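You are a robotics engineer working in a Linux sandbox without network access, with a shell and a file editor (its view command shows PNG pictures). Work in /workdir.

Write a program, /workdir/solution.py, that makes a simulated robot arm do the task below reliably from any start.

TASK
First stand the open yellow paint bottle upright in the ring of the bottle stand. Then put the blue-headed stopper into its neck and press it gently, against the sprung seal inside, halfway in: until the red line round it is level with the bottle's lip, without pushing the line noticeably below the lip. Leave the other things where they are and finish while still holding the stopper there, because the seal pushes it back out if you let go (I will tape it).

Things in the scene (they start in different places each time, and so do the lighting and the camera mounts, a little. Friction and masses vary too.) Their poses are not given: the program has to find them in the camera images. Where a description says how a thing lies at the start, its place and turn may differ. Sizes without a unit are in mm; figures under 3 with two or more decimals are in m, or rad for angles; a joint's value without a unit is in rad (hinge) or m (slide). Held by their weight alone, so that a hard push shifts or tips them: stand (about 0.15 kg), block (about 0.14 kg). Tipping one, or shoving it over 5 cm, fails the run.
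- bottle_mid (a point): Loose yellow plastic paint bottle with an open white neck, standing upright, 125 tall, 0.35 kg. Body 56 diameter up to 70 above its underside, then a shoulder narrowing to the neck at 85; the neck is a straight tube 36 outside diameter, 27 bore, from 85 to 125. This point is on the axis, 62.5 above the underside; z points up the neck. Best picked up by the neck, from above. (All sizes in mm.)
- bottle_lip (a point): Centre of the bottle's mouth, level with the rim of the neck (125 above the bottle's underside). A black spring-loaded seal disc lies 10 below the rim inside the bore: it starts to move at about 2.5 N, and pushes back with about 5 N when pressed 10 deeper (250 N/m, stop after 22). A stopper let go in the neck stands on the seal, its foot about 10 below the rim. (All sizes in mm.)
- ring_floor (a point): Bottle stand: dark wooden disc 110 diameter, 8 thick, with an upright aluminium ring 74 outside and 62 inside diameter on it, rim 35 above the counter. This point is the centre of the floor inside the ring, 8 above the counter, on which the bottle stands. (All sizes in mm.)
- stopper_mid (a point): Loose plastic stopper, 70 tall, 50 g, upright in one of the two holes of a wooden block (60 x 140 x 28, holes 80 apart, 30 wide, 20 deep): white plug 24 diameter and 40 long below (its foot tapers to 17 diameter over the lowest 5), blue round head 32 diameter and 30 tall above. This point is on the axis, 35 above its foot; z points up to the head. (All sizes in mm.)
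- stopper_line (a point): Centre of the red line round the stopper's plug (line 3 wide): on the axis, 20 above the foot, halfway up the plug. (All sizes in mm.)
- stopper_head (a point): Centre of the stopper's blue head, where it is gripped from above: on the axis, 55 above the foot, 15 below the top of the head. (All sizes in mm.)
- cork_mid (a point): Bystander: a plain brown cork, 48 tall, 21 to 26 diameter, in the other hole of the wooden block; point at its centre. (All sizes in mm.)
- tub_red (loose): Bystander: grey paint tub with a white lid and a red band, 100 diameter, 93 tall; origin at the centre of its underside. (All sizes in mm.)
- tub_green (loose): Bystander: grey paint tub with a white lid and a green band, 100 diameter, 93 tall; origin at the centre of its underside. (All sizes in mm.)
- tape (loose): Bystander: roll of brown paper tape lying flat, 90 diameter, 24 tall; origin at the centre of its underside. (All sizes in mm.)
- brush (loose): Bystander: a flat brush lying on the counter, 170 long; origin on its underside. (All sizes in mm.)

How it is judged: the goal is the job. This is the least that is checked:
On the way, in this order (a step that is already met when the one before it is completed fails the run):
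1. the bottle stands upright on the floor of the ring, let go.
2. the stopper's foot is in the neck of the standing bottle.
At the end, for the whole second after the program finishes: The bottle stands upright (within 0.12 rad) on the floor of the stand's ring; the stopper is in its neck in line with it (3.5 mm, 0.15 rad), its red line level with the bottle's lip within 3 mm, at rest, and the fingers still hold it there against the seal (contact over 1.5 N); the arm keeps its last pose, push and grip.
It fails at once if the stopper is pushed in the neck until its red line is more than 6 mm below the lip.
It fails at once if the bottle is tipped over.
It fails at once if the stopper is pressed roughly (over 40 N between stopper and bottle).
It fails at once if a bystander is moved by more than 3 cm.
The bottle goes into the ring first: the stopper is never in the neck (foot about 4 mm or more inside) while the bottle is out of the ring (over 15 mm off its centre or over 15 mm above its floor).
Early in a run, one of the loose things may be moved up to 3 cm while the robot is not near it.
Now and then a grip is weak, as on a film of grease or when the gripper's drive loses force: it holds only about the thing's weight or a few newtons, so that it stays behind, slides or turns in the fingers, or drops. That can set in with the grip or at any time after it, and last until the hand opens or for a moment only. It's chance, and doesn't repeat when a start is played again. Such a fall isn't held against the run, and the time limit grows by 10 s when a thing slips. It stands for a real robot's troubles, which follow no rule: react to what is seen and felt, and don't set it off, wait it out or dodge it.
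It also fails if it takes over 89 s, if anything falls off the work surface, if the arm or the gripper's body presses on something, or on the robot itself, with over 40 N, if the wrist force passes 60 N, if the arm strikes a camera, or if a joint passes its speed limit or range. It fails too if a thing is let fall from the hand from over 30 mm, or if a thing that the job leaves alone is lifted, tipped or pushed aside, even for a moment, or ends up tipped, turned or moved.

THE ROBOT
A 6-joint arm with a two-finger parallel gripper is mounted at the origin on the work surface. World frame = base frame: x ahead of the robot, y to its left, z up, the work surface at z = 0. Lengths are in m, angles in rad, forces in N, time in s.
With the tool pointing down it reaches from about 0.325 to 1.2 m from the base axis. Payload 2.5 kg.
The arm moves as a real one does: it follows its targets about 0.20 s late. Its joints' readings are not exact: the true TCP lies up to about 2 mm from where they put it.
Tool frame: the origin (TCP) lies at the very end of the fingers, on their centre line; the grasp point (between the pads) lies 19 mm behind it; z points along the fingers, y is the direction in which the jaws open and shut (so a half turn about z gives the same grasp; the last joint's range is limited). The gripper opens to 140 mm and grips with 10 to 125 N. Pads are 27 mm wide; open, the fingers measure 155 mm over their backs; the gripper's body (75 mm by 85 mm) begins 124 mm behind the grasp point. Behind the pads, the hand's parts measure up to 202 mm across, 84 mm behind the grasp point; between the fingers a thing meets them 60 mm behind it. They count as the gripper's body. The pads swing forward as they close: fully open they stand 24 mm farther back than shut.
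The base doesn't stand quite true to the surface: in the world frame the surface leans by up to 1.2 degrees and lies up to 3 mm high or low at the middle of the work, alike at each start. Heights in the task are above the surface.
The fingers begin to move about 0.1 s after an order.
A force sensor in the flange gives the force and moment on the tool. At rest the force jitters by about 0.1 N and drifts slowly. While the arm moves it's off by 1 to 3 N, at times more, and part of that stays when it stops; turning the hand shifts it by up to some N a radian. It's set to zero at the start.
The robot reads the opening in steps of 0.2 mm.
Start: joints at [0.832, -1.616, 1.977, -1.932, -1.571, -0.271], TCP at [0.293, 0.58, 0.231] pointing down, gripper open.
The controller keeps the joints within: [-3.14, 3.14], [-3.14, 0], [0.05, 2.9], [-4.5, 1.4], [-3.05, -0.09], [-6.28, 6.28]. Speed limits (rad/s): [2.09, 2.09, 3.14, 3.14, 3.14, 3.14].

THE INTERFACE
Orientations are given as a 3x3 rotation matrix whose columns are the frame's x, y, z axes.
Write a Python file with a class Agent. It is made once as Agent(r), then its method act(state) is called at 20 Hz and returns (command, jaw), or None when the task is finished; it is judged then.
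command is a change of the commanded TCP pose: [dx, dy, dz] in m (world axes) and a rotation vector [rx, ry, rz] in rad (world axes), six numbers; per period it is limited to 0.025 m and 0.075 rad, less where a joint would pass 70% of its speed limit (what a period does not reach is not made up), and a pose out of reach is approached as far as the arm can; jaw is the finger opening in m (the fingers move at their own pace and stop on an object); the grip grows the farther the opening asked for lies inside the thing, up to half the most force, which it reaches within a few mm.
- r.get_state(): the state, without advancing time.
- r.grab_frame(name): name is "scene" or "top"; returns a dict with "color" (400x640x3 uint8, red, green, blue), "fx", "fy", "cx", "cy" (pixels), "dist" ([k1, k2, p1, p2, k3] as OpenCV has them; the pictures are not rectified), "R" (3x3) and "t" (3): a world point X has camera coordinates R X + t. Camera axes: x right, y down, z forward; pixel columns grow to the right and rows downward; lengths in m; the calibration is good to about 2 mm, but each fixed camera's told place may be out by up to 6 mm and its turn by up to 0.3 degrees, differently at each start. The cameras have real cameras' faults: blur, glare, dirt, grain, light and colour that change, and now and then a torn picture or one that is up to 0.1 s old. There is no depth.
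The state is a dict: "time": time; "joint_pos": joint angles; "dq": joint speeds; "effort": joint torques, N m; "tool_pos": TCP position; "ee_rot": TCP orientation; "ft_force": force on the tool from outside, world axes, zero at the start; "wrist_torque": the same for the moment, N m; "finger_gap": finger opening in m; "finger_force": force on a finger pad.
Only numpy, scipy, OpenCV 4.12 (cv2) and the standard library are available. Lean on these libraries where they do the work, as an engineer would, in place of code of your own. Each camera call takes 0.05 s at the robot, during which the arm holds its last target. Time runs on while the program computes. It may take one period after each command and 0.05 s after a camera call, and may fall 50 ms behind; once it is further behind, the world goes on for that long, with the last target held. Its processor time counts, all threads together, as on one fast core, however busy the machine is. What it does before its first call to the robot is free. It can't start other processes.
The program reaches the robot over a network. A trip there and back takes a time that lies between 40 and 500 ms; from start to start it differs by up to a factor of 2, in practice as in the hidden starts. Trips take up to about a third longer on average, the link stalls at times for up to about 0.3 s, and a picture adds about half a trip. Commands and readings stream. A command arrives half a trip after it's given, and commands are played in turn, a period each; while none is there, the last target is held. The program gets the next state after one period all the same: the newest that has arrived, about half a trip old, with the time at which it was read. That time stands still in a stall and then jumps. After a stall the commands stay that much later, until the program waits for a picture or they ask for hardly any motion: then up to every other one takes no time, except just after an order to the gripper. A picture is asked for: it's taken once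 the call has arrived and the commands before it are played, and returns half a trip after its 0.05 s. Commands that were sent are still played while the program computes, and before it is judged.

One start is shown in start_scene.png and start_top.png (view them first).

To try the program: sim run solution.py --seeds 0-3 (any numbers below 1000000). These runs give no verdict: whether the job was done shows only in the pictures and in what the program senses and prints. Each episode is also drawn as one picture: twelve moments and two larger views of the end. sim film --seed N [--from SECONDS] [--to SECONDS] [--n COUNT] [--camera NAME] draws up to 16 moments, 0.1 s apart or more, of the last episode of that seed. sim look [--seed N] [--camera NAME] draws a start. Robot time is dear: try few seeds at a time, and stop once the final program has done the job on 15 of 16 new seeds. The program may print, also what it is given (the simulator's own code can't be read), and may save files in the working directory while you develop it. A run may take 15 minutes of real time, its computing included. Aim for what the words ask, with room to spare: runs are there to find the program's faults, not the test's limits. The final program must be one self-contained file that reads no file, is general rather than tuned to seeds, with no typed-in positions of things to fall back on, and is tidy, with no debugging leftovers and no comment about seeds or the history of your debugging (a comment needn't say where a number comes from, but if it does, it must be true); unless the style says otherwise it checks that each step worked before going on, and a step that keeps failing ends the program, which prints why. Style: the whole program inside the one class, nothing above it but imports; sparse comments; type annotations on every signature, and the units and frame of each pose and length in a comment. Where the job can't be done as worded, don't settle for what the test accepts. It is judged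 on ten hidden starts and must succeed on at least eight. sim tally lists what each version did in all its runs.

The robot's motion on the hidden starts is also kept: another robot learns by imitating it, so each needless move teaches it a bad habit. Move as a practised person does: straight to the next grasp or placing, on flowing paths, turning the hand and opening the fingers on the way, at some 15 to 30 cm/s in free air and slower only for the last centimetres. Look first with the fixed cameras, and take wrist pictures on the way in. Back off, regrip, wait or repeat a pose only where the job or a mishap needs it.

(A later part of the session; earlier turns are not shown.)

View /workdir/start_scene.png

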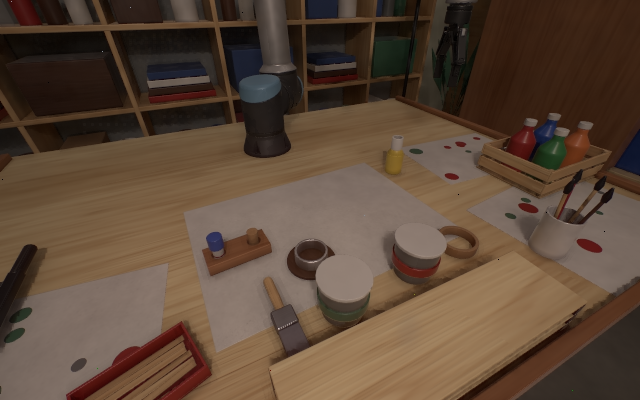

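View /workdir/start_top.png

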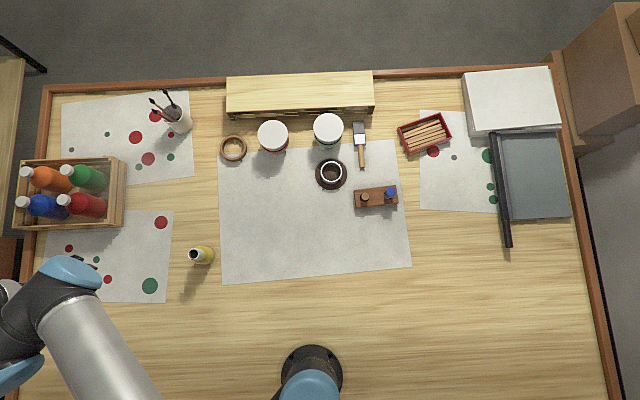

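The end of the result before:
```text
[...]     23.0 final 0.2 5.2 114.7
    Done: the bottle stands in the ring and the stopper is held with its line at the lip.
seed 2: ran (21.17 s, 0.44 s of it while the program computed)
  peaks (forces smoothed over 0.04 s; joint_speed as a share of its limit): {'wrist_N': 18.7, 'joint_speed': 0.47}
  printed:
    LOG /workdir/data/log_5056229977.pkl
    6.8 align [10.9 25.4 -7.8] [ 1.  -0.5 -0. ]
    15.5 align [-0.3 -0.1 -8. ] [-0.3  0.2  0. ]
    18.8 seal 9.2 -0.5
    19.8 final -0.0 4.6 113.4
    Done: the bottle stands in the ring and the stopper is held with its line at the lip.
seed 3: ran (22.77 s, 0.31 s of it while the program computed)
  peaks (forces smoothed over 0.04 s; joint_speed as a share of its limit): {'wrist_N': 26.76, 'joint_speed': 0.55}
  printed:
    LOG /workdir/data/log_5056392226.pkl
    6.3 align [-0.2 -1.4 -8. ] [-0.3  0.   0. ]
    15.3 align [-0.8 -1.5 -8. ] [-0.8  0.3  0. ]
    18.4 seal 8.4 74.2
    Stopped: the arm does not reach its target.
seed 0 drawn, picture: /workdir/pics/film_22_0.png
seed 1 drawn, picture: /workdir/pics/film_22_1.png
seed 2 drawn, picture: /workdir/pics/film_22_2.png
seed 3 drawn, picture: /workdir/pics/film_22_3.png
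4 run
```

```bash
cd /workdir; for f in 5056774306 5056277555 5056229977 5056392226; do echo == $f; python3 dev/show.py data/log_$f.pkl n | cut -c1-150; python3 dev/show.py data/log_$f.pkl im; cp pics/im.png pics/im_$f.png; done;  python3 dev/show.py data/log_5056392226.pkl st 3 19.5 2; python3 -c "
import cv2,numpy as np
cv2.imwrite('pics/im.png',np.vstack([cv2.imread('pics/im_%s.png'%f) for f in ('5056277555','5056392226')]))"
```

View /workdir/pics/im.png

```text
== 5056774306
3.43 match scene bottle [-0.25  0.15  0.  ] q 0.71 162
3.43 fuse [ 0.25 -0.15] 1.1
3.43 match scene fingers [ 0.95 -0.9 ] q 0.92 51
3.43 fuse [-0.95  0.45] 1.5
4.17 fuse [-0.] 0.0
6.73 match scene stand [0.   0.05 0.  ] q 0.74 260
6.73 fuse [ 0.   -0.05] 0.2
6.73 match scene bottle [-0.15  1.15  0.  ] q 0.74 128
6.73 fuse [ 0.15 -1.15] 2.5
6.73 align [-0.84  0.6  -7.98] [-0.13  0.01  0.  ]
9.74 fuse [-0.01] 0.0
10.26 match scene bottle [-0.25  0.15  0.  ] q 0.85 141
10.26 fuse [ 0.25 -0.15] 0.8
10.26 match scene stopper [-0.1  0.   0. ] q 1.00 58
10.26 fuse [0.1 0. ] 0.4
12.36 match scene stopper [ 0.   -0.15  0.  ] q 0.98 58
12.36 fuse [0.   0.15] 0.6
12.36 match scene fingers [-1.15  0.3 ] q 0.92 62
12.36 fuse [ 1.15 -0.15] 2.1
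13.11 fuse [0.] 0.0
15.26 match scene bottle [ 0.   -0.05  0.  ] q 0.85 136
15.26 fuse [0.   0.05] 0.2
15.26 match scene stopper [ 0.15  0.25 -0.57] q 0.85 112
15.26 fuse [-0.15 -0.25] 0.7
15.26 align [-0.64 -0.56 -7.99] [-0.53  0.24  0.01]
18.65 seal 0.009600000000000001 -0.26281893245765364
19.46 match scene stopper [-0.3   0.    5.44] q 0.66 92
19.46 fuse [0.3 0. ] 1.1
19.61 final 0.00011846242269071777 4.658160140179423 0.11343679555757716
0.17 [0. 0. 0.] [0. 0. 0. 0. 0. 0. 0. 0. 0.] [50. 50. 50. 50. 50. 50. 50. 50. 50.]
0.41 [0. 0. 0.] [0. 0. 0. 0. 0. 0. 0. 0. 0.] [50. 50. 50. 50. 50. 50. 50. 50. 50.]
3.43 [ 4.4  -0.64  0.7 ] [ 349.   248.6  114.8  425.2  -48.5   25.1  479.2 -192.4   65.9] [2.9 3.1 2.8 2.8 2.7 2.6 2.7 2.6 2.6]
6.73 [ 2.83 -0.62  0.6 ] [ 426.1  -52.4  161.5  424.7  -51.1   23.5  478.7 -195.    64.7] [2.6 2.1 2.1 2.4 1.6 2.  2.4 1.5 2.1]
10.26 [ 3.57 -0.57  0.38] [ 426.   -52.4  117.5  425.1  -51.6   24.4  479.  -195.2   66.1] [2.5 1.8 1.9 2.1 1.6 1.8 2.1 1.5 1.9]
12.36 [ 3.76 -0.55  0.38] [ 426.3  -53.   117.5  425.3  -51.6   24.5  479.2 -195.3   66.3] [2.4 1.6 1.9 2.1 1.5 1.8 2.1 1.5 1.9]
15.26 [ 2.46 -0.52  0.41] [424.1 -50.6 116.  423.2 -49.1  23.1 424.8 -51.2 207. ] [2.  1.1 1.6 1.7 0.9 1.5 1.9 0.9 1.7]
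19.46 [ 2.33 -0.51  0.43] [423.8 -50.5 115.9 423.1 -49.1  23.  424.1 -51.4 171.3] [1.8 0.9 1.5 1.6 0.8 1.4 1.7 0.8 1.3]
== 5056277555
3.92 match scene bottle [ 0.3 -0.1  0. ] q 0.81 176
3.92 fuse [-0.3  0.1] 1.2
3.92 match scene fingers [1.  0.2] q 0.89 55
3.92 fuse [-1.  -0.1] 1.0
4.67 fuse [0.] 0.0
6.78 match scene stand [-0.1   0.15  0.  ] q 0.66 232
6.78 fuse [ 0.1  -0.15] 0.7
6.78 match scene bottle [-0.7 -0.2  0. ] q 0.55 112
6.78 fuse [0.7 0.2] 1.7
6.78 align [ 1.06  1.05 -8.  ] [-0.09 -0.    0.  ]
9.78 fuse [0.75] 0.9
10.28 match scene bottle [ 0.4 -0.2  0. ] q 0.54 129
10.28 fuse [-0.4  0.2] 1.3
10.28 match scene stopper [ 0.05 -0.05  0.  ] q 1.00 72
10.28 fuse [-0.05  0.05] 0.2
14.19 match scene stopper [ 0.05 -0.1   0.  ] q 1.00 72
14.19 fuse [-0.05  0.1 ] 0.5
14.19 match scene fingers [0.55 0.5 ] q 0.87 79
14.19 fuse [-0.55 -0.25] 1.0
14.84 fuse [0.] 0.0
18.70 match scene bottle [ 0.4 -0.1  0. ] q 0.60 129
18.70 fuse [-0.4  0.1] 1.6
18.70 match scene stopper [-0.95 -1.   -3.72] q 0.68 104
18.70 fuse [0.95 1.  ] 2.9
18.70 align [-0.48 -0.65 -7.99] [-2.66  2.68  0.04]
21.95 seal 0.0092 -0.46704233682955654
22.81 match scene stopper [ 0.   -0.25  1.43] q 0.65 81
22.81 fuse [-0.    0.25] 0.9
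22.96 final 0.00017845319256656222 5.184672963805233 0.11465057699512579
0.19 [0. 0. 0.] [0. 0. 0. 0. 0. 0. 0. 0. 0.] [50. 50. 50. 50. 50. 50. 50. 50. 50.]
0.44 [0. 0. 0.] [0. 0. 0. 0. 0. 0. 0. 0. 0.] [50. 50. 50. 50. 50. 50. 50. 50. 50.]
3.92 [-0.63 -0.52  0.49] [ 441.   138.5  106.6  442.9  323.5   23.   603.3 -291.7   59.4] [2.7 2.8 2.6 2.9 3.2 2.8 2.7 2.6 2.5]
6.78 [-0.26 -0.56  0.51] [ 442.7  319.6  161.6  441.3  320.9   23.6  601.9 -293.7   59.6] [2.3 1.8 1.9 2.3 2.2 2.  2.2 1.5 2. ]
10.28 [-0.43 -0.58  0.53] [ 442.4  320.5  116.8  441.7  321.2   23.5  601.8 -293.6   59.3] [2.3 1.9 1.8 2.2 1.9 1.8 2.1 1.5 1.9]
14.19 [-0.3  -0.6   0.53] [ 442.7  321.   117.2  441.7  320.9   23.7  601.7 -293.6   59.4] [2.2 1.9 1.7 2.2 1.9 1.8 2.1 1.5 1.9]
18.70 [ 0.42 -0.62  0.48] [443.  320.7 117.7 442.  320.5  24.2 444.  320.  208.7] [1.9 1.7 1.6 1.8 1.6 1.7 1.9 0.9 1.8]
22.81 [-0.61 -0.62  0.34] [443.  321.8 116.  441.7 321.1  22.3 443.6 321.5 171.8] [1.6 1.3 1.5 1.6 1.3 1.5 1.2 0.8 1.2]
== 5056229977
3.62 match scene bottle [-0.1  0.   0. ] q 0.84 180
3.62 fuse [0.1 0. ] 0.4
3.62 match scene fingers [1.  0.1] q 0.93 60
3.62 fuse [-1.   -0.05] 0.9
4.33 fuse [-0.] 0.0
6.55 match scene stand [10.1  -0.35  0.  ] q 0.68 266
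6.55 fuse [-10.1    0.35] 38.7
6.55 match scene bottle [1.2  0.6  1.15] q 0.83 130
6.55 fuse [-1.2 -0.6] 2.5
6.85 match scene stand [10.1  -0.35  0.  ] q 0.69 265
6.85 fuse [-10.1    0.35] 1.4
6.85 align [10.91 25.37 -7.76] [ 0.98 -0.5  -0.01]
9.95 fuse [1.05] 1.4
10.43 match scene bottle [-0.2   0.85  0.  ] q 0.83 149
10.43 fuse [ 0.2  -0.85] 2.5
10.43 match scene stopper [ 0.1  -0.05  0.  ] q 1.00 58
10.43 fuse [-0.1   0.05] 0.4
12.65 match scene stopper [0. 0. 0.] q 1.00 58
12.65 fuse [0. 0.] 0.0
12.65 match scene fingers [-0.05  0.  ] q 0.89 63
12.65 fuse [0.05 0.  ] 0.1
13.26 fuse [0.] 0.0
15.47 match scene bottle [-0.4  -0.25  0.  ] q 0.84 141
15.47 fuse [0.4  0.25] 1.8
15.47 match scene stopper [-0.2  -0.2  -0.29] q 0.67 120
15.47 fuse [0.2 0.2] 0.6
15.47 align [-0.31 -0.14 -7.98] [-0.27  0.16  0.  ]
18.83 seal 0.0092 -0.4622168172953505
19.61 match scene stopper [-0.7  -0.2  -2.01] q 0.67 96
19.61 fuse [0.7 0.2] 2.7
19.75 final -4.3569134784524175e-05 4.579609497124626 0.11340311617680518
0.16 [0. 0. 0.] [0. 0. 0. 0. 0. 0. 0. 0. 0.] [50. 50. 50. 50. 50. 50. 50. 50. 50.]
0.38 [0. 0. 0.] [0. 0. 0. 0. 0. 0. 0. 0. 0.] [50. 50. 50. 50. 50. 50. 50. 50. 50.]
3.62 [ 1.98 -0.42  0.81] [ 542.8  237.4  110.4  489.4    8.8   22.5  516.6 -154.1   63.1] [2.7 3.  2.6 2.8 2.8 2.5 2.8 2.6 2.5]
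6.55 [ 2.07 -0.44  0.79] [ 489.1    5.1  160.6  488.     6.9   22.6  515.2 -155.8   63.2] [2.1 2.2 2.  2.2 1.7 1.9 2.2 1.6 2. ]
6.85 [ 0.84 -0.47  0.74] [ 488.2    7.6  158.6  485.7    7.3   21.4  512.9 -156.1   62.2] [2.1 1.8 1.8 2.  1.7 1.8 2.  1.6 1.9]
10.43 [ 1.22 -0.55  0.63] [ 498.5   33.8  115.2  497.6   32.8   22.   513.3 -156.    62.9] [2.1 1.9 1.8 2.1 1.8 1.8 2.  1.6 1.9]
12.65 [ 1.42 -0.53  0.64] [ 499.5   32.8  114.5  497.6   32.7   22.2  513.4 -156.    63. ] [2.1 1.8 1.8 2.1 1.8 1.8 2.  1.6 1.9]
15.47 [ 1.35 -0.53  0.64] [499.4  32.9 114.4 497.5  32.8  22.2 500.3  31.9 205.4] [1.8 1.2 1.5 1.8 1.2 1.5 1.8 0.9 1.7]
19.61 [ 1.36 -0.54  0.62] [499.   32.7 114.6 497.5  32.8  22.2 499.4  31.9 170.4] [1.5 1.  1.4 1.6 1.  1.3 1.5 0.9 1.3]
== 5056392226
3.10 match scene bottle [ 0.   -0.25  0.  ] q 0.91 164
3.10 fuse [0.   0.25] 0.9
3.10 match scene fingers [0.  0.1] q 0.94 53
3.10 fuse [ 0.   -0.05] 0.1
3.70 fuse [0.] 0.0
6.28 match scene stand [-0.15  0.55  0.  ] q 0.74 274
6.28 fuse [ 0.15 -0.55] 2.3
6.28 match scene bottle [ 0.4   0.   -0.29] q 0.90 134
6.28 fuse [-0.4  0. ] 0.6
6.28 align [-0.17 -1.38 -8.  ] [-0.28  0.02  0.  ]
9.18 fuse [0.31] 0.4
9.64 match scene bottle [0.15 0.3  0.  ] q 0.87 150
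9.64 fuse [-0.15 -0.3 ] 0.9
9.64 match scene stopper [ 0.  -0.2  0. ] q 1.00 64
9.64 fuse [0.  0.2] 0.7
12.18 match scene stopper [ 0.05 -0.05  0.  ] q 1.00 64
12.18 fuse [-0.05  0.05] 0.3
12.18 match scene fingers [-0.7   0.25] q 0.94 67
12.18 fuse [ 0.7  -0.12] 0.9
12.78 fuse [0.] 0.0
15.32 match scene bottle [-0.45 -0.15  0.  ] q 0.77 139
15.32 fuse [0.45 0.15] 1.8
15.32 match scene stopper [ 0.2  -0.05 -0.86] q 0.80 120
15.32 fuse [-0.2   0.05] 0.3
15.32 align [-0.81 -1.53 -7.99] [-0.79  0.34  0.01]
18.38 seal 0.008400000000000001 0.074204433350885
0.13 [0. 0. 0.] [0. 0. 0. 0. 0. 0. 0. 0. 0.] [50. 50. 50. 50. 50. 50. 50. 50. 50.]
0.31 [0. 0. 0.] [0. 0. 0. 0. 0. 0. 0. 0. 0.] [50. 50. 50. 50. 50. 50. 50. 50. 50.]
3.10 [ 0.75 -0.55  0.35] [ 458.1  299.5  108.5  484.7  -53.8   20.9  456.6 -355.    62.6] [2.8 3.2 2.7 2.7 2.7 2.5 2.8 2.7 2.7]
6.28 [ 1.04 -0.6   0.39] [ 486.2  -54.7  159.2  484.7  -53.8   21.2  456.6 -354.9   62.7] [2.3 2.3 2.  2.2 1.7 1.9 2.4 1.7 2.3]
9.64 [ 0.85 -0.56  0.37] [ 485.4  -55.2  114.2  484.8  -54.2   20.9  456.2 -355.1   62.7] [2.1 1.9 1.8 1.9 1.7 1.8 2.1 1.7 1.9]
12.18 [ 1.04 -0.58  0.35] [ 486.   -55.3  114.1  484.8  -54.3   21.1  456.1 -355.1   63. ] [2.1 1.8 1.8 1.9 1.7 1.7 2.1 1.7 1.9]
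15.32 [ 0.47 -0.58  0.36] [485.  -54.1 113.5 483.7 -53.   20.5 485.9 -54.7 204.5] [1.7 1.1 1.4 1.4 0.8 1.4 1.7 0.9 1.6]
3.20 [457.9 299.4  96.1] err [ 0.06  0.16 -0.49] F [-1.05 -0.24 -0.42] M [-26.  -4.   5.] jaw 45.8 115.9 0.0
3.30 [457.9 299.4  96.1] err [ 0.04  0.14 -0.48] F [-1.08 -0.49 -0.63] M [-27.  -8.  13.] jaw 41.2 115.1 0.0
3.41 [457.9 299.4  96.1] err [ 0.03  0.06 -0.23] F [-1.38 -0.6  -0.73] M [-32.  -3.  12.] jaw 36.7 89.5 0.0
3.50 [457.9 299.4  96.1] err [ 0.02  0.03 -0.1 ] F [-1.4  -0.51 -0.76] M [-35.  -1.  11.] jaw 32.2 66.7 0.0
3.60 [457.9 299.4  96.1] err [ 0.01  0.01 -0.04] F [-1.59 -0.41 -0.64] M [-23.  -5.  12.] jaw 27.7 41.5 0.0
3.70 [458.  299.4  97.6] err [ 0.07 -0.01 -1.4 ] F [-5.92 -3.23 11.04] M [-840. 1343.   78.] jaw 27.7 34.8 38.3
3.80 [458.  299.3 105.1] err [ 0.13  0.1  -8.72] F [-3.91 -1.34  5.34] M [-369.  811.   24.] jaw 27.7 33.8 61.0
3.90 [458.2 299.2 118.6] err [ -0.14   0.17 -22.11] F [-0.94  0.32 -3.69] M [ 192. -307.    7.] jaw 27.7 33.6 61.3
4.00 [458.4 298.6 138. ] err [ -0.94   0.62 -39.81] F [-1.18 -0.3  -5.76] M [-36.   6.   6.] jaw 27.7 33.6 61.4
4.10 [459.6 286.2 159.3] err [ -2.12  13.01 -54.65] F [-1.81 -0.29 -5.55] M [-31.  -1.  10.] jaw 27.7 33.6 61.4
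4.20 [461.7 260.4 165.7] err [ -3.97  38.62 -49.27] F [-0.15  0.72 -6.47] M [59.  4. 10.] jaw 27.7 33.6 61.4
4.30 [463.8 233.5 165.5] err [ -5.36  62.78 -32.27] F [-1.12  1.85 -4.75] M [369.  48.   9.] jaw 27.7 33.6 61.4
4.40 [465.9 206.6 165.3] err [ -5.76  78.2  -15.58] F [-1.28  1.76 -2.88] M [337.  10.   8.] jaw 27.7 33.6 61.4
4.50 [468.  179.7 165.1] err [-5.98 85.26 -5.98] F [-2.25  1.46 -3.89] M [141.   8.   8.] jaw 27.7 33.6 61.4
4.60 [470.1 152.7 164.9] err [-6.19 88.04 -1.95] F [-1.68  1.51 -3.72] M [50.  5.  7.] jaw 27.7 33.6 61.4
4.70 [472.2 125.8 164.7] err [-6.28 89.11 -0.41] F [-1.27  0.83 -3.31] M [-1.  9. 14.] jaw 27.7 33.6 61.4
4.80 [474.3  98.9 164.4] err [-6.31 89.55  0.16] F [-1.84  1.02 -7.  ] M [-8.  3.  4.] jaw 27.7 33.6 61.4
4.90 [476.4  72.  164.2] err [-6.31 89.76  0.35] F [-2.55  1.24 -5.87] M [-30.   2.  13.] jaw 27.7 33.6 61.4
5.00 [478.5  45.1 164. ] err [-6.31 89.88  0.41] F [-1.58 -0.47 -5.43] M [-33.  -3.   8.] jaw 27.7 33.6 61.4
5.10 [480.6  18.2 163.8] err [-6.3  89.97  0.42] F [-2.24 -1.56 -5.06] M [-28.   8.  11.] jaw 27.7 33.6 61.4
5.20 [482.5  -5.8 163.6] err [-6.06 87.06  0.38] F [-2.67 -0.37 -5.11] M [-32.  13.  10.] jaw 27.7 33.6 61.4
5.30 [484.  -25.7 163.2] err [-5.49 80.16  0.53] F [-1.15 -0.17 -5.69] M [-46.  13.  18.] jaw 27.7 33.6 61.4
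5.40 [485.2 -41.5 161.8] err [-4.71 69.82  1.79] F [-1.62  0.14 -4.13] M [-132.   -5.   12.] jaw 27.7 33.6 61.4
5.50 [486.1 -52.8 158. ] err [-3.78 57.03  5.32] F [-2.16 -1.14 -5.59] M [-171.   -2.   11.] jaw 27.7 33.6 61.4
5.60 [486.2 -54.7 150.7] err [-2.4  38.14 12.04] F [-1.65 -0.89 -4.87] M [-191.   -8.    7.] jaw 27.7 33.6 61.4
5.70 [486.1 -54.7 146.7] err [-1.18 21.12 14.56] F [-2.31  0.14 -3.3 ] M [-246.    9.    5.] jaw 27.7 33.6 61.4
5.80 [486.1 -54.7 146.2] err [-0.44  9.49 11.37] F [-1.76 -1.66 -4.81] M [-303.  -14.   16.] jaw 27.7 33.6 61.4
5.90 [486.1 -54.7 146.2] err [-0.33  3.89  6.31] F [-2.88 -0.26 -5.29] M [-171.    4.   12.] jaw 27.7 33.6 61.4
6.00 [486.1 -54.7 146.2] err [-0.39  1.63  2.59] F [-2.57 -0.21 -5.35] M [-80.  16.   2.] jaw 27.7 33.6 61.4
6.10 [486.1 -54.9 144.7] err [-0.36  0.99  2.26] F [-1.77  0.03 -4.75] M [-45.  12.  10.] jaw 27.7 33.6 61.4
6.38 [486.  -55.9 139.2] err [-0.17  1.4   6.69] F [-1.7   0.21 -4.15] M [-20.  16.   7.] jaw 27.7 33.6 61.4
6.48 [485.9 -56.  136.7] err [-0.09  1.47  8.91] F [-1.94  0.34 -3.41] M [ 4. 21.  4.] jaw 27.7 33.6 61.4
6.58 [485.9 -56.  132.1] err [-0.03  1.02 11.32] F [-2.05  0.5  -3.56] M [-27.  13.   3.] jaw 27.7 33.6 61.4
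6.68 [485.9 -56.  131.3] err [-0.16  0.56  8.95] F [-2.45  0.28 -3.93] M [-44.  37.  13.] jaw 27.7 33.6 61.4
6.78 [485.9 -56.  131.3] err [-0.21  0.3   5.36] F [-1.55 -0.35 -4.7 ] M [-42.  16.  18.] jaw 27.7 33.6 61.4
6.88 [485.9 -56.  131.3] err [-0.33  0.24  2.24] F [-2.26 -0.36 -5.34] M [-27.  23.  14.] jaw 27.7 33.6 61.4
6.98 [485.9 -56.  130.3] err [-0.36  0.21  1.67] F [-2.19 -0.19 -4.76] M [-34.  21.  14.] jaw 27.7 33.6 61.4
7.08 [485.8 -56.  129.3] err [-0.32  0.18  2.03] F [-2.17 -0.76 -4.39] M [-35.  21.  14.] jaw 27.7 33.6 61.4
7.19 [485.8 -56.  128.6] err [-0.28  0.15  2.2 ] F [-2.27 -0.75 -4.44] M [-37.  20.  10.] jaw 27.7 33.6 61.4
7.28 [485.8 -56.  127.9] err [-0.28  0.14  2.2 ] F [-1.87 -1.04 -4.35] M [-44.  10.  20.] jaw 27.7 33.6 61.4
7.32 [485.8 -56.  127.6] err [-0.28  0.15  2.2 ] F [-2.4  -0.65 -4.7 ] M [-41.  12.  17.] jaw 27.7 33.6 61.4
7.48 [485.8 -56.  126.6] err [-0.31  0.15  1.95] F [-2.38 -0.72 -4.92] M [-37.  24.  15.] jaw 27.7 33.6 61.4
7.58 [485.8 -56.  125.9] err [-0.29  0.14  2.2 ] F [-1.99 -0.97 -4.78] M [-36.  10.  16.] jaw 27.7 33.6 61.4
7.68 [485.8 -55.9 125.3] err [-0.28  0.14  2.2 ] F [-2.22 -0.45 -4.21] M [-34.  17.  14.] jaw 27.7 33.6 61.4
7.78 [485.8 -55.9 124.5] err [-0.29  0.14  2.2 ] F [-2.1  -0.7  -4.72] M [-34.  12.  11.] jaw 27.7 33.6 61.4
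7.88 [485.8 -55.9 122.6] err [-0.29  0.14  3.41] F [-1.9  -0.59 -4.23] M [-25.  41.  13.] jaw 27.7 33.6 61.4
7.98 [485.7 -55.9 116.6] err [-0.24  0.11  8.75] F [-2.58 -0.18 -4.45] M [ 73. 208.  15.] jaw 27.7 33.6 61.5
8.08 [485.7 -55.8 110.6] err [-0.21  0.09 13.94] F [-2.24 -0.28 -4.14] M [ 66. 213.  23.] jaw 27.7 33.6 61.5
8.18 [485.6 -55.8 105.3] err [-0.09  0.02 17.25] F [-2.37 -1.06 -4.23] M [ 49. 177.  15.] jaw 27.7 33.6 61.5
8.29 [485.6 -55.8 103.8] err [-0.12  0.04 14.33] F [-2.52  0.03 -3.76] M [ 49. 171.  14.] jaw 27.7 33.6 61.5
8.38 [485.6 -55.8 103.8] err [-0.19  0.09  9.54] F [-2.4  -0.83 -3.65] M [ 27. 132.  16.] jaw 27.7 33.6 61.5
8.48 [485.6 -55.8 103.8] err [-0.31  0.15  4.72] F [-2.16 -0.28 -4.98] M [-22.  38.  12.] jaw 27.7 33.6 61.5
8.58 [485.6 -55.8 103.3] err [-0.39  0.19  2.21] F [-1.57 -0.05 -5.34] M [-27.   5.  14.] jaw 27.7 33.6 61.5
8.68 [485.6 -55.8 102.3] err [-0.36  0.18  1.92] F [-1.85  0.12 -4.86] M [-30.  13.   7.] jaw 27.7 33.6 61.5
8.78 [485.6 -55.8 101.5] err [-0.33  0.17  2.2 ] F [-2.14  0.27 -4.65] M [-19.  39.  11.] jaw 27.7 33.6 61.5
8.88 [485.6 -55.8 101. ] err [-0.3   0.15  2.2 ] F [-2.24 -0.15 -4.78] M [-4. 60. 14.] jaw 27.7 33.6 61.5
8.98 [485.6 -55.8 100.2] err [-0.3   0.15  2.2 ] F [-1.38 -0.17 -4.75] M [-11.  40.   7.] jaw 27.7 33.6 61.5
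9.08 [485.6 -55.8  99.5] err [-0.31  0.16  2.2 ] F [-1.55  0.7  -0.42] M [  -4. -119.    9.] jaw 27.7 33.6 61.9
9.18 [485.6 -55.8 101.6] err [ 0.13 -0.05 -0.06] F [-5.88  1.89 11.2 ] M [ 750. 1531.   15.] jaw 100.0 33.6 62.8
9.28 [485.6 -55.8 101.6] err [ 0.58 -0.28 -0.14] F [-10.69   3.59  25.16] M [1463. 3229.   25.] jaw 100.0 33.6 64.0
9.38 [485.6 -55.8 101.6] err [ 0.7  -0.33 -0.09] F [-6.6   2.08 13.43] M [ 797. 1642.   23.] jaw 100.0 33.6 63.1
9.69 [485.6 -55.8 106.1] err [-0.03  0.02 -4.56] F [-2.2  -0.17 -0.3 ] M [-27.  19.   9.] jaw 100.0 99.7 0.0
9.79 [485.7 -55.9 116.6] err [ -0.15   0.09 -15.  ] F [-2.21 -0.1  -0.44] M [-22.  22.  13.] jaw 100.0 100.0 0.0
9.89 [485.9 -56.2 133.1] err [ -0.4    0.4  -30.41] F [-1.86 -0.57 -0.95] M [-26.  12.  16.] jaw 100.0 100.0 0.0
9.99 [485.  -67.2 151.4] err [  0.47  11.45 -44.14] F [-2.02 -0.38 -2.6 ] M [-23.   8.   7.] jaw 100.0 100.0 0.0
10.09 [482.5 -93.6 154.1] err [  3.13  37.62 -37.36] F [-1.59  0.31 -2.42] M [11.  0. 10.] jaw 100.0 100.0 0.0
10.20 [ 479.8 -120.2  150.5] err [  5.86  60.78 -18.28] F [-2.37  1.62 -0.42] M [224. -11.  12.] jaw 100.0 100.0 0.0
10.29 [ 477.2 -146.8  146.8] err [ 8.   75.87 -3.1 ] F [-1.61 -0.29  1.58] M [168. -18.  11.] jaw 100.0 100.0 0.0
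10.39 [ 474.6 -173.4  143.1] err [ 9.01 82.42  5.94] F [-1.76  2.12 -0.53] M [72.  5.  5.] jaw 100.0 100.0 0.0
10.49 [ 472.  -200.   139.4] err [ 9.37 85.13  9.68] F [-3.97  0.16  0.77] M [20.  8.  1.] jaw 100.0 100.0 0.0
10.59 [ 469.3 -226.7  135.8] err [ 9.53 86.8  11.26] F [-2.33 -0.67 -0.87] M [-6.  9. 11.] jaw 100.0 100.0 0.0
10.69 [ 466.7 -253.3  132.1] err [ 9.67 88.12 11.96] F [-2.27 -0.21 -0.49] M [-9. 12. 14.] jaw 100.0 100.0 0.0
10.79 [ 464.1 -279.9  128.4] err [ 9.75 88.74 12.27] F [-3.16  0.57 -1.3 ] M [-13.  14.  10.] jaw 100.0 100.0 0.0
10.89 [ 461.4 -306.5  124.7] err [ 9.78 89.01 12.4 ] F [-2.36 -0.26 -2.21] M [-20.  16.   7.] jaw 100.0 100.0 0.0
10.99 [ 458.9 -332.4  119.1] err [ 9.75 88.39 14.43] F [-1.19 -1.01 -0.36] M [-20.  21.  10.] jaw 100.0 100.0 0.0
11.09 [ 457.  -350.1  104.5] err [ 8.98 79.52 25.38] F [-2.74 -0.86 -1.84] M [-25.  17.  13.] jaw 100.0 100.0 0.0
11.19 [ 456.3 -355.    85.9] err [ 7.06 57.94 40.03] F [-2.04  0.62 -0.69] M [-60.  34.   5.] jaw 100.0 100.0 0.0
11.29 [ 456.1 -355.1   70.5] err [ 4.82 33.33 48.68] F [-3.52 -1.77 -0.49] M [-196.   38.   12.] jaw 100.0 100.0 0.0
11.39 [ 456.  -355.    59.1] err [ 2.9  15.32 47.81] F [-2.41 -2.6  -0.37] M [-246.   45.    9.] jaw 100.0 100.0 0.0
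11.49 [ 455.9 -355.    51.7] err [ 1.56  5.98 39.78] F [-3.34 -1.76 -0.84] M [-153.   38.    8.] jaw 100.0 100.0 0.0
11.59 [ 455.9 -355.    48.2] err [ 0.78  2.17 28.45] F [-2.57 -1.35 -0.96] M [-83.  34.  14.] jaw 100.0 100.0 0.0
11.69 [ 455.9 -355.    48. ] err [ 0.34  0.79 16.69] F [-2.02 -0.62 -1.2 ] M [-49.  27.   7.] jaw 100.0 100.0 0.0
11.79 [ 455.9 -355.    48. ] err [0.1  0.33 8.26] F [-2.98 -1.09 -1.22] M [-40.  20.  10.] jaw 100.0 100.0 0.0
11.89 [ 455.9 -355.    48. ] err [-0.02  0.21  3.41] F [-1.5  -0.73 -1.15] M [-28.  20.  13.] jaw 100.0 100.0 0.0
11.99 [ 455.1 -353.9   47.5] err [ 0.76 -0.94  1.77] F [-1.76 -0.6  -0.93] M [-26.  17.   7.] jaw 66.3 100.0 0.0
12.28 [ 454.9 -353.6   47.4] err [ 1.03 -1.35  0.67] F [-2.02 -0.84 -0.54] M [-27.  18.   9.] jaw 41.7 100.0 0.0
12.38 [ 454.9 -353.6   47.4] err [ 0.91 -1.2   0.56] F [-2.26 -1.01 -0.46] M [-44.   8.  13.] jaw 37.2 97.7 0.0
12.47 [ 454.9 -353.6   47.4] err [ 0.47 -0.61  0.28] F [-2.48 -1.18 -0.93] M [-22.  26.  11.] jaw 32.7 73.4 0.0
12.57 [ 454.9 -353.6   47.4] err [ 0.19 -0.24  0.11] F [-2.06 -0.62 -0.75] M [-21.  26.   9.] jaw 28.2 48.5 0.0
12.68 [ 454.9 -353.6   47.4] err [ 0.08 -0.1   0.04] F [-2.02 -0.81 -0.94] M [-21.  20.   4.] jaw 23.7 33.5 0.0
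12.78 [ 454.9 -353.6   48.9] err [ 0.09 -0.11 -1.38] F [-2.95  0.65  9.35] M [535. 285.  12.] jaw 23.7 30.4 30.7
12.88 [ 455.  -353.7   56.4] err [ 0.14 -0.24 -8.66] F [-2.99  0.14  4.91] M [291. 218.   6.] jaw 23.7 29.1 60.9
12.97 [ 455.1 -353.8   69.9] err [ -0.1   -0.04 -22.06] F [-2.12 -0.61 -1.78] M [-30.  12.   8.] jaw 23.7 29.1 61.1
13.07 [ 455.3 -353.8   89.4] err [ -0.52   0.32 -39.56] F [-2.48 -1.31 -2.16] M [-21.  22.   8.] jaw 23.7 29.1 61.1
13.18 [ 456.1 -348.5  114.1] err [ -1.24  -5.02 -58.28] F [-1.87 -0.85 -2.66] M [-33.  13.  10.] jaw 23.7 29.1 61.1
13.28 [ 458.  -330.8  133.9] err [ -3.08 -22.75 -67.72] F [-2.64 -2.67 -2.83] M [-38.  20.  13.] jaw 23.7 29.1 61.1
13.38 [ 460.6 -306.2  144.7] err [ -5.26 -46.92 -62.27] F [-0.52 -2.58 -0.79] M [-131.   16.    8.] jaw 23.7 29.1 61.1
13.47 [ 463.1 -281.   153.8] err [ -6.81 -67.51 -50.85] F [-1.04 -2.75 -1.2 ] M [-249.   39.   17.] jaw 23.7 29.1 61.1
13.57 [ 465.7 -255.7  162.9] err [ -7.57 -80.   -40.76] F [-3.09 -3.02 -3.4 ] M [-219.   27.   14.] jaw 23.7 29.1 61.1
13.68 [ 468.3 -230.4  172. ] err [ -7.93 -85.51 -35.4 ] F [-3.07 -2.31 -1.3 ] M [-114.   21.   16.] jaw 23.7 29.1 61.1
13.78 [ 470.9 -205.1  181.2] err [ -8.08 -87.58 -33.21] F [-2.03 -2.64  0.67] M [-69.  24.  14.] jaw 23.7 29.1 61.1
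13.88 [ 473.4 -179.8  190.3] err [ -8.12 -88.34 -32.34] F [-3.29 -3.12 -1.17] M [-46.  13.  15.] jaw 23.7 29.1 61.1
13.97 [ 476.1 -154.1  198. ] err [ -8.14 -89.08 -30.61] F [-3.37  0.07 -2.2 ] M [-40.   8.  15.] jaw 23.7 29.1 61.1
14.07 [ 478.7 -127.7  203.1] err [ -8.18 -90.27 -26.53] F [-5.   -0.2  -0.03] M [-24.  14.  12.] jaw 23.7 29.1 61.1
14.18 [ 481.1 -103.8  205.5] err [ -7.94 -88.97 -19.99] F [-1.54 -1.57 -1.37] M [-45.  18.  12.] jaw 23.7 29.1 61.1
14.28 [483.1 -83.6 206.5] err [ -7.26 -83.46 -13.09] F [-2.13  0.03 -1.53] M [-45.  15.  22.] jaw 23.7 29.1 61.1
14.38 [484.6 -67.5 205.9] err [ -6.25 -73.88  -6.54] F [-1.58 -0.29 -0.28] M [-7. 13. 16.] jaw 23.7 29.1 61.1
14.47 [485.7 -56.1 202.1] err [ -5.02 -61.05   0.97] F [-1.98 -0.11 -1.28] M [43.  9. 10.] jaw 23.7 29.1 61.1
14.57 [485.8 -54.6 194.3] err [ -3.15 -41.16  10.73] F [-2.46 -1.1  -1.04] M [62. 18. 15.] jaw 23.7 29.1 61.1
14.68 [485.7 -54.6 190.1] err [ -1.52 -23.41  15.06] F [-1.82 -0.69 -1.34] M [99.  6. 13.] jaw 23.7 29.1 61.1
14.78 [485.7 -54.6 189.5] err [ -0.5  -10.81  12.86] F [-1.88  0.26 -0.64] M [142.  -5.  13.] jaw 23.7 29.1 61.1
14.88 [485.7 -54.6 189.5] err [-0.18 -4.37  7.81] F [-2.13 -0.13 -0.92] M [69.  2.  6.] jaw 23.7 29.1 61.1
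14.97 [485.7 -54.6 189.5] err [-0.16 -1.64  3.55] F [-2.66 -0.01 -1.46] M [19. 20. 18.] jaw 23.7 29.1 61.1
15.07 [485.7 -54.6 189.5] err [-0.13 -0.59  1.38] F [-2.52 -1.44 -1.32] M [-19.  25.  18.] jaw 23.7 29.1 61.1
15.38 [485.3 -55.4 185.1] err [0.4  0.83 4.42] F [-1.88 -0.74 -0.72] M [-26.  15.   8.] jaw 23.7 29.1 61.1
15.47 [484.9 -56.1 181.5] err [0.77 1.53 7.96] F [-2.03 -0.84 -0.71] M [-26.  16.  11.] jaw 23.7 29.1 61.1
15.57 [484.9 -56.1 177.6] err [ 0.8   1.26 10.99] F [-1.67 -1.07 -0.9 ] M [-23.   0.  13.] jaw 23.7 29.1 61.1
15.68 [484.9 -56.1 175.8] err [0.5  0.76 9.93] F [-0.87 -0.09 -0.56] M [-31.  18.  16.] jaw 23.7 29.1 61.1
15.78 [484.9 -56.1 175.8] err [0.23 0.33 6.68] F [-0.85 -0.41 -1.02] M [-32.   3.   7.] jaw 23.7 29.1 61.1
15.88 [484.9 -56.1 175.8] err [0.05 0.15 3.39] F [-1.84 -0.77 -1.27] M [-32.  19.  16.] jaw 23.7 29.1 61.1
15.97 [484.8 -56.1 175.2] err [-0.05  0.09  1.93] F [-1.36 -1.12 -0.75] M [-26.  19.  12.] jaw 23.7 29.1 61.1
16.07 [484.8 -56.1 174.1] err [-0.04  0.05  2.16] F [-2.15 -0.62 -1.68] M [-34.   5.  15.] jaw 23.7 29.1 61.1
16.18 [484.8 -56.1 173.6] err [-0.02  0.01  2.2 ] F [-1.75 -1.   -1.05] M [-30.  16.  13.] jaw 23.7 29.1 61.1
16.27 [484.8 -56.  173. ] err [-0.   0.   2.2] F [-1.99 -0.68 -0.59] M [-29.  14.  17.] jaw 23.7 29.1 61.1
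16.38 [484.8 -56.  172.2] err [-0.02  0.01  2.2 ] F [-2.05 -0.98 -0.66] M [-26.  16.  13.] jaw 23.7 29.1 61.1
16.48 [484.8 -56.  171.6] err [-0.02  0.01  2.2 ] F [-2.2  -0.72 -0.52] M [-29.  18.   9.] jaw 23.7 29.1 61.1
16.57 [484.8 -56.  170.9] err [-0.01  0.01  2.2 ] F [-2.16 -0.59 -0.93] M [-35.  24.  17.] jaw 23.7 29.1 61.1
16.68 [484.8 -56.  170.2] err [-0.02  0.01  2.2 ] F [-2.62 -0.66 -1.06] M [-24.  20.  15.] jaw 23.7 29.1 61.1
16.77 [484.8 -56.  169.6] err [ 0.  -0.   2.2] F [-2.2  -0.81 -0.97] M [-49. -70.  22.] jaw 23.7 29.1 61.1
16.88 [484.8 -56.  169. ] err [ 0.08 -0.03  2.2 ] F [-1.89 -0.45 -0.8 ] M [ -70. -221.   13.] jaw 23.7 29.1 61.1
16.98 [484.8 -56.  168.4] err [ 0.12 -0.05  2.2 ] F [-1.71 -0.23 -0.06] M [ -69. -259.   16.] jaw 23.7 29.1 61.1
17.07 [484.8 -56.  167.7] err [ 0.12 -0.05  2.2 ] F [-1.42 -0.24  0.2 ] M [ -82. -271.    9.] jaw 23.7 29.1 61.1
17.18 [484.8 -56.  167.1] err [ 0.11 -0.05  2.2 ] F [-1.01  0.11 -0.9 ] M [ -80. -265.    7.] jaw 23.7 29.1 61.1
17.27 [484.8 -56.  166.4] err [ 0.08 -0.03  2.2 ] F [-0.84 -0.51 -1.05] M [ -73. -279.   11.] jaw 23.7 29.1 61.1
17.38 [484.8 -56.  165.3] err [ 0.08 -0.03  2.66] F [-1.05 -0.22 -0.4 ] M [ -69. -261.    6.] jaw 23.7 29.1 61.1
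17.48 [484.7 -56.  164.2] err [ 0.09 -0.04  3.11] F [-1.23 -0.21 -0.62] M [ -73. -263.    1.] jaw 23.7 29.1 61.1
17.57 [484.7 -56.  163.1] err [ 0.1  -0.04  3.45] F [-1.37  0.03 -0.64] M [ -69. -275.   10.] jaw 23.7 29.1 61.1
17.68 [484.7 -56.  162. ] err [ 0.1  -0.04  3.61] F [-0.97 -0.69 -0.38] M [ -75. -274.    9.] jaw 23.7 29.1 61.1
17.77 [484.7 -56.  160.9] err [ 0.19 -0.08  3.76] F [-0.2  -0.11  1.88] M [ -95. -488.    4.] jaw 23.7 29.1 61.2
17.88 [484.7 -56.  159.8] err [ 0.35 -0.15  3.96] F [-0.51  0.13  2.13] M [ -56. -494.   -1.] jaw 23.7 29.1 61.2
17.98 [484.7 -56.  158.7] err [ 0.38 -0.17  4.  ] F [-0.22 -0.05  2.69] M [ -49. -504.    8.] jaw 23.7 29.1 61.3
18.07 [484.7 -56.  157.6] err [ 0.41 -0.17  4.03] F [-0.52 -0.47  2.74] M [ -54. -522.   11.] jaw 23.7 29.1 61.3
18.18 [484.7 -55.9 156.5] err [ 0.43 -0.19  4.07] F [ 0.35 -1.16  3.23] M [ -47. -544.    3.] jaw 23.7 29.1 61.3
18.28 [484.7 -55.9 155.4] err [ 0.46 -0.2   4.01] F [ 0.36 -0.94  3.79] M [ -35. -565.    6.] jaw 23.7 29.1 61.3
18.38 [484.6 -55.9 155.2] err [ 0.48 -0.2   3.25] F [ 0.34 -0.72  4.  ] M [ -31. -581.   12.] jaw 23.7 29.1 61.3
18.48 [484.6 -55.9 155.2] err [ 0.5  -0.21  2.18] F [ 0.2  -0.89  3.61] M [ -19. -611.   14.] jaw 23.7 29.1 61.4
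18.57 [484.6 -55.9 155.2] err [ 0.5  -0.2   1.29] F [ 0.29 -0.79  3.89] M [ -17. -626.    6.] jaw 23.7 29.1 61.4
18.68 [484.6 -55.9 155.2] err [ 0.5  -0.2   0.82] F [ 0.2  -0.44  3.99] M [  -6. -626.    9.] jaw 23.7 29.1 61.4
18.77 [484.6 -55.9 155.2] err [ 0.52 -0.21  0.64] F [ 0.23 -0.56  4.1 ] M [   1. -632.    2.] jaw 23.7 29.1 61.4
18.88 [484.6 -55.9 155.2] err [ 0.53 -0.22  0.57] F [ 0.18 -0.3   4.17] M [   6. -629.    5.] jaw 23.7 29.1 61.4
18.98 [484.6 -55.9 155.2] err [ 0.53 -0.22  0.55] F [ 0.03 -0.34  4.16] M [   9. -633.    4.] jaw 23.7 29.1 61.4
19.07 [484.6 -55.9 155.2] err [ 0.53 -0.21  0.54] F [ 0.21 -0.21  4.07] M [  10. -639.    1.] jaw 23.7 29.1 61.4
19.18 [484.6 -55.9 155.2] err [ 0.53 -0.22  0.53] F [ 0.24 -0.33  4.26] M [  16. -633.    6.] jaw 23.7 29.1 61.4
19.28 [484.6 -55.9 155.2] err [ 0.53 -0.22  0.53] F [ 0.18 -0.41  4.17] M [  10. -631.    3.] jaw 23.7 29.1 61.4
19.38 [484.6 -55.9 155.2] err [ 0.53 -0.21  0.54] F [ 0.17 -0.31  4.35] M [   7. -634.   13.] jaw 23.7 29.1 61.4
19.48 [484.6 -55.9 155.2] err [ 0.54 -0.22  0.54] F [ 0.29 -0.41  4.31] M [  11. -632.    6.] jaw 23.7 29.1 61.4
```

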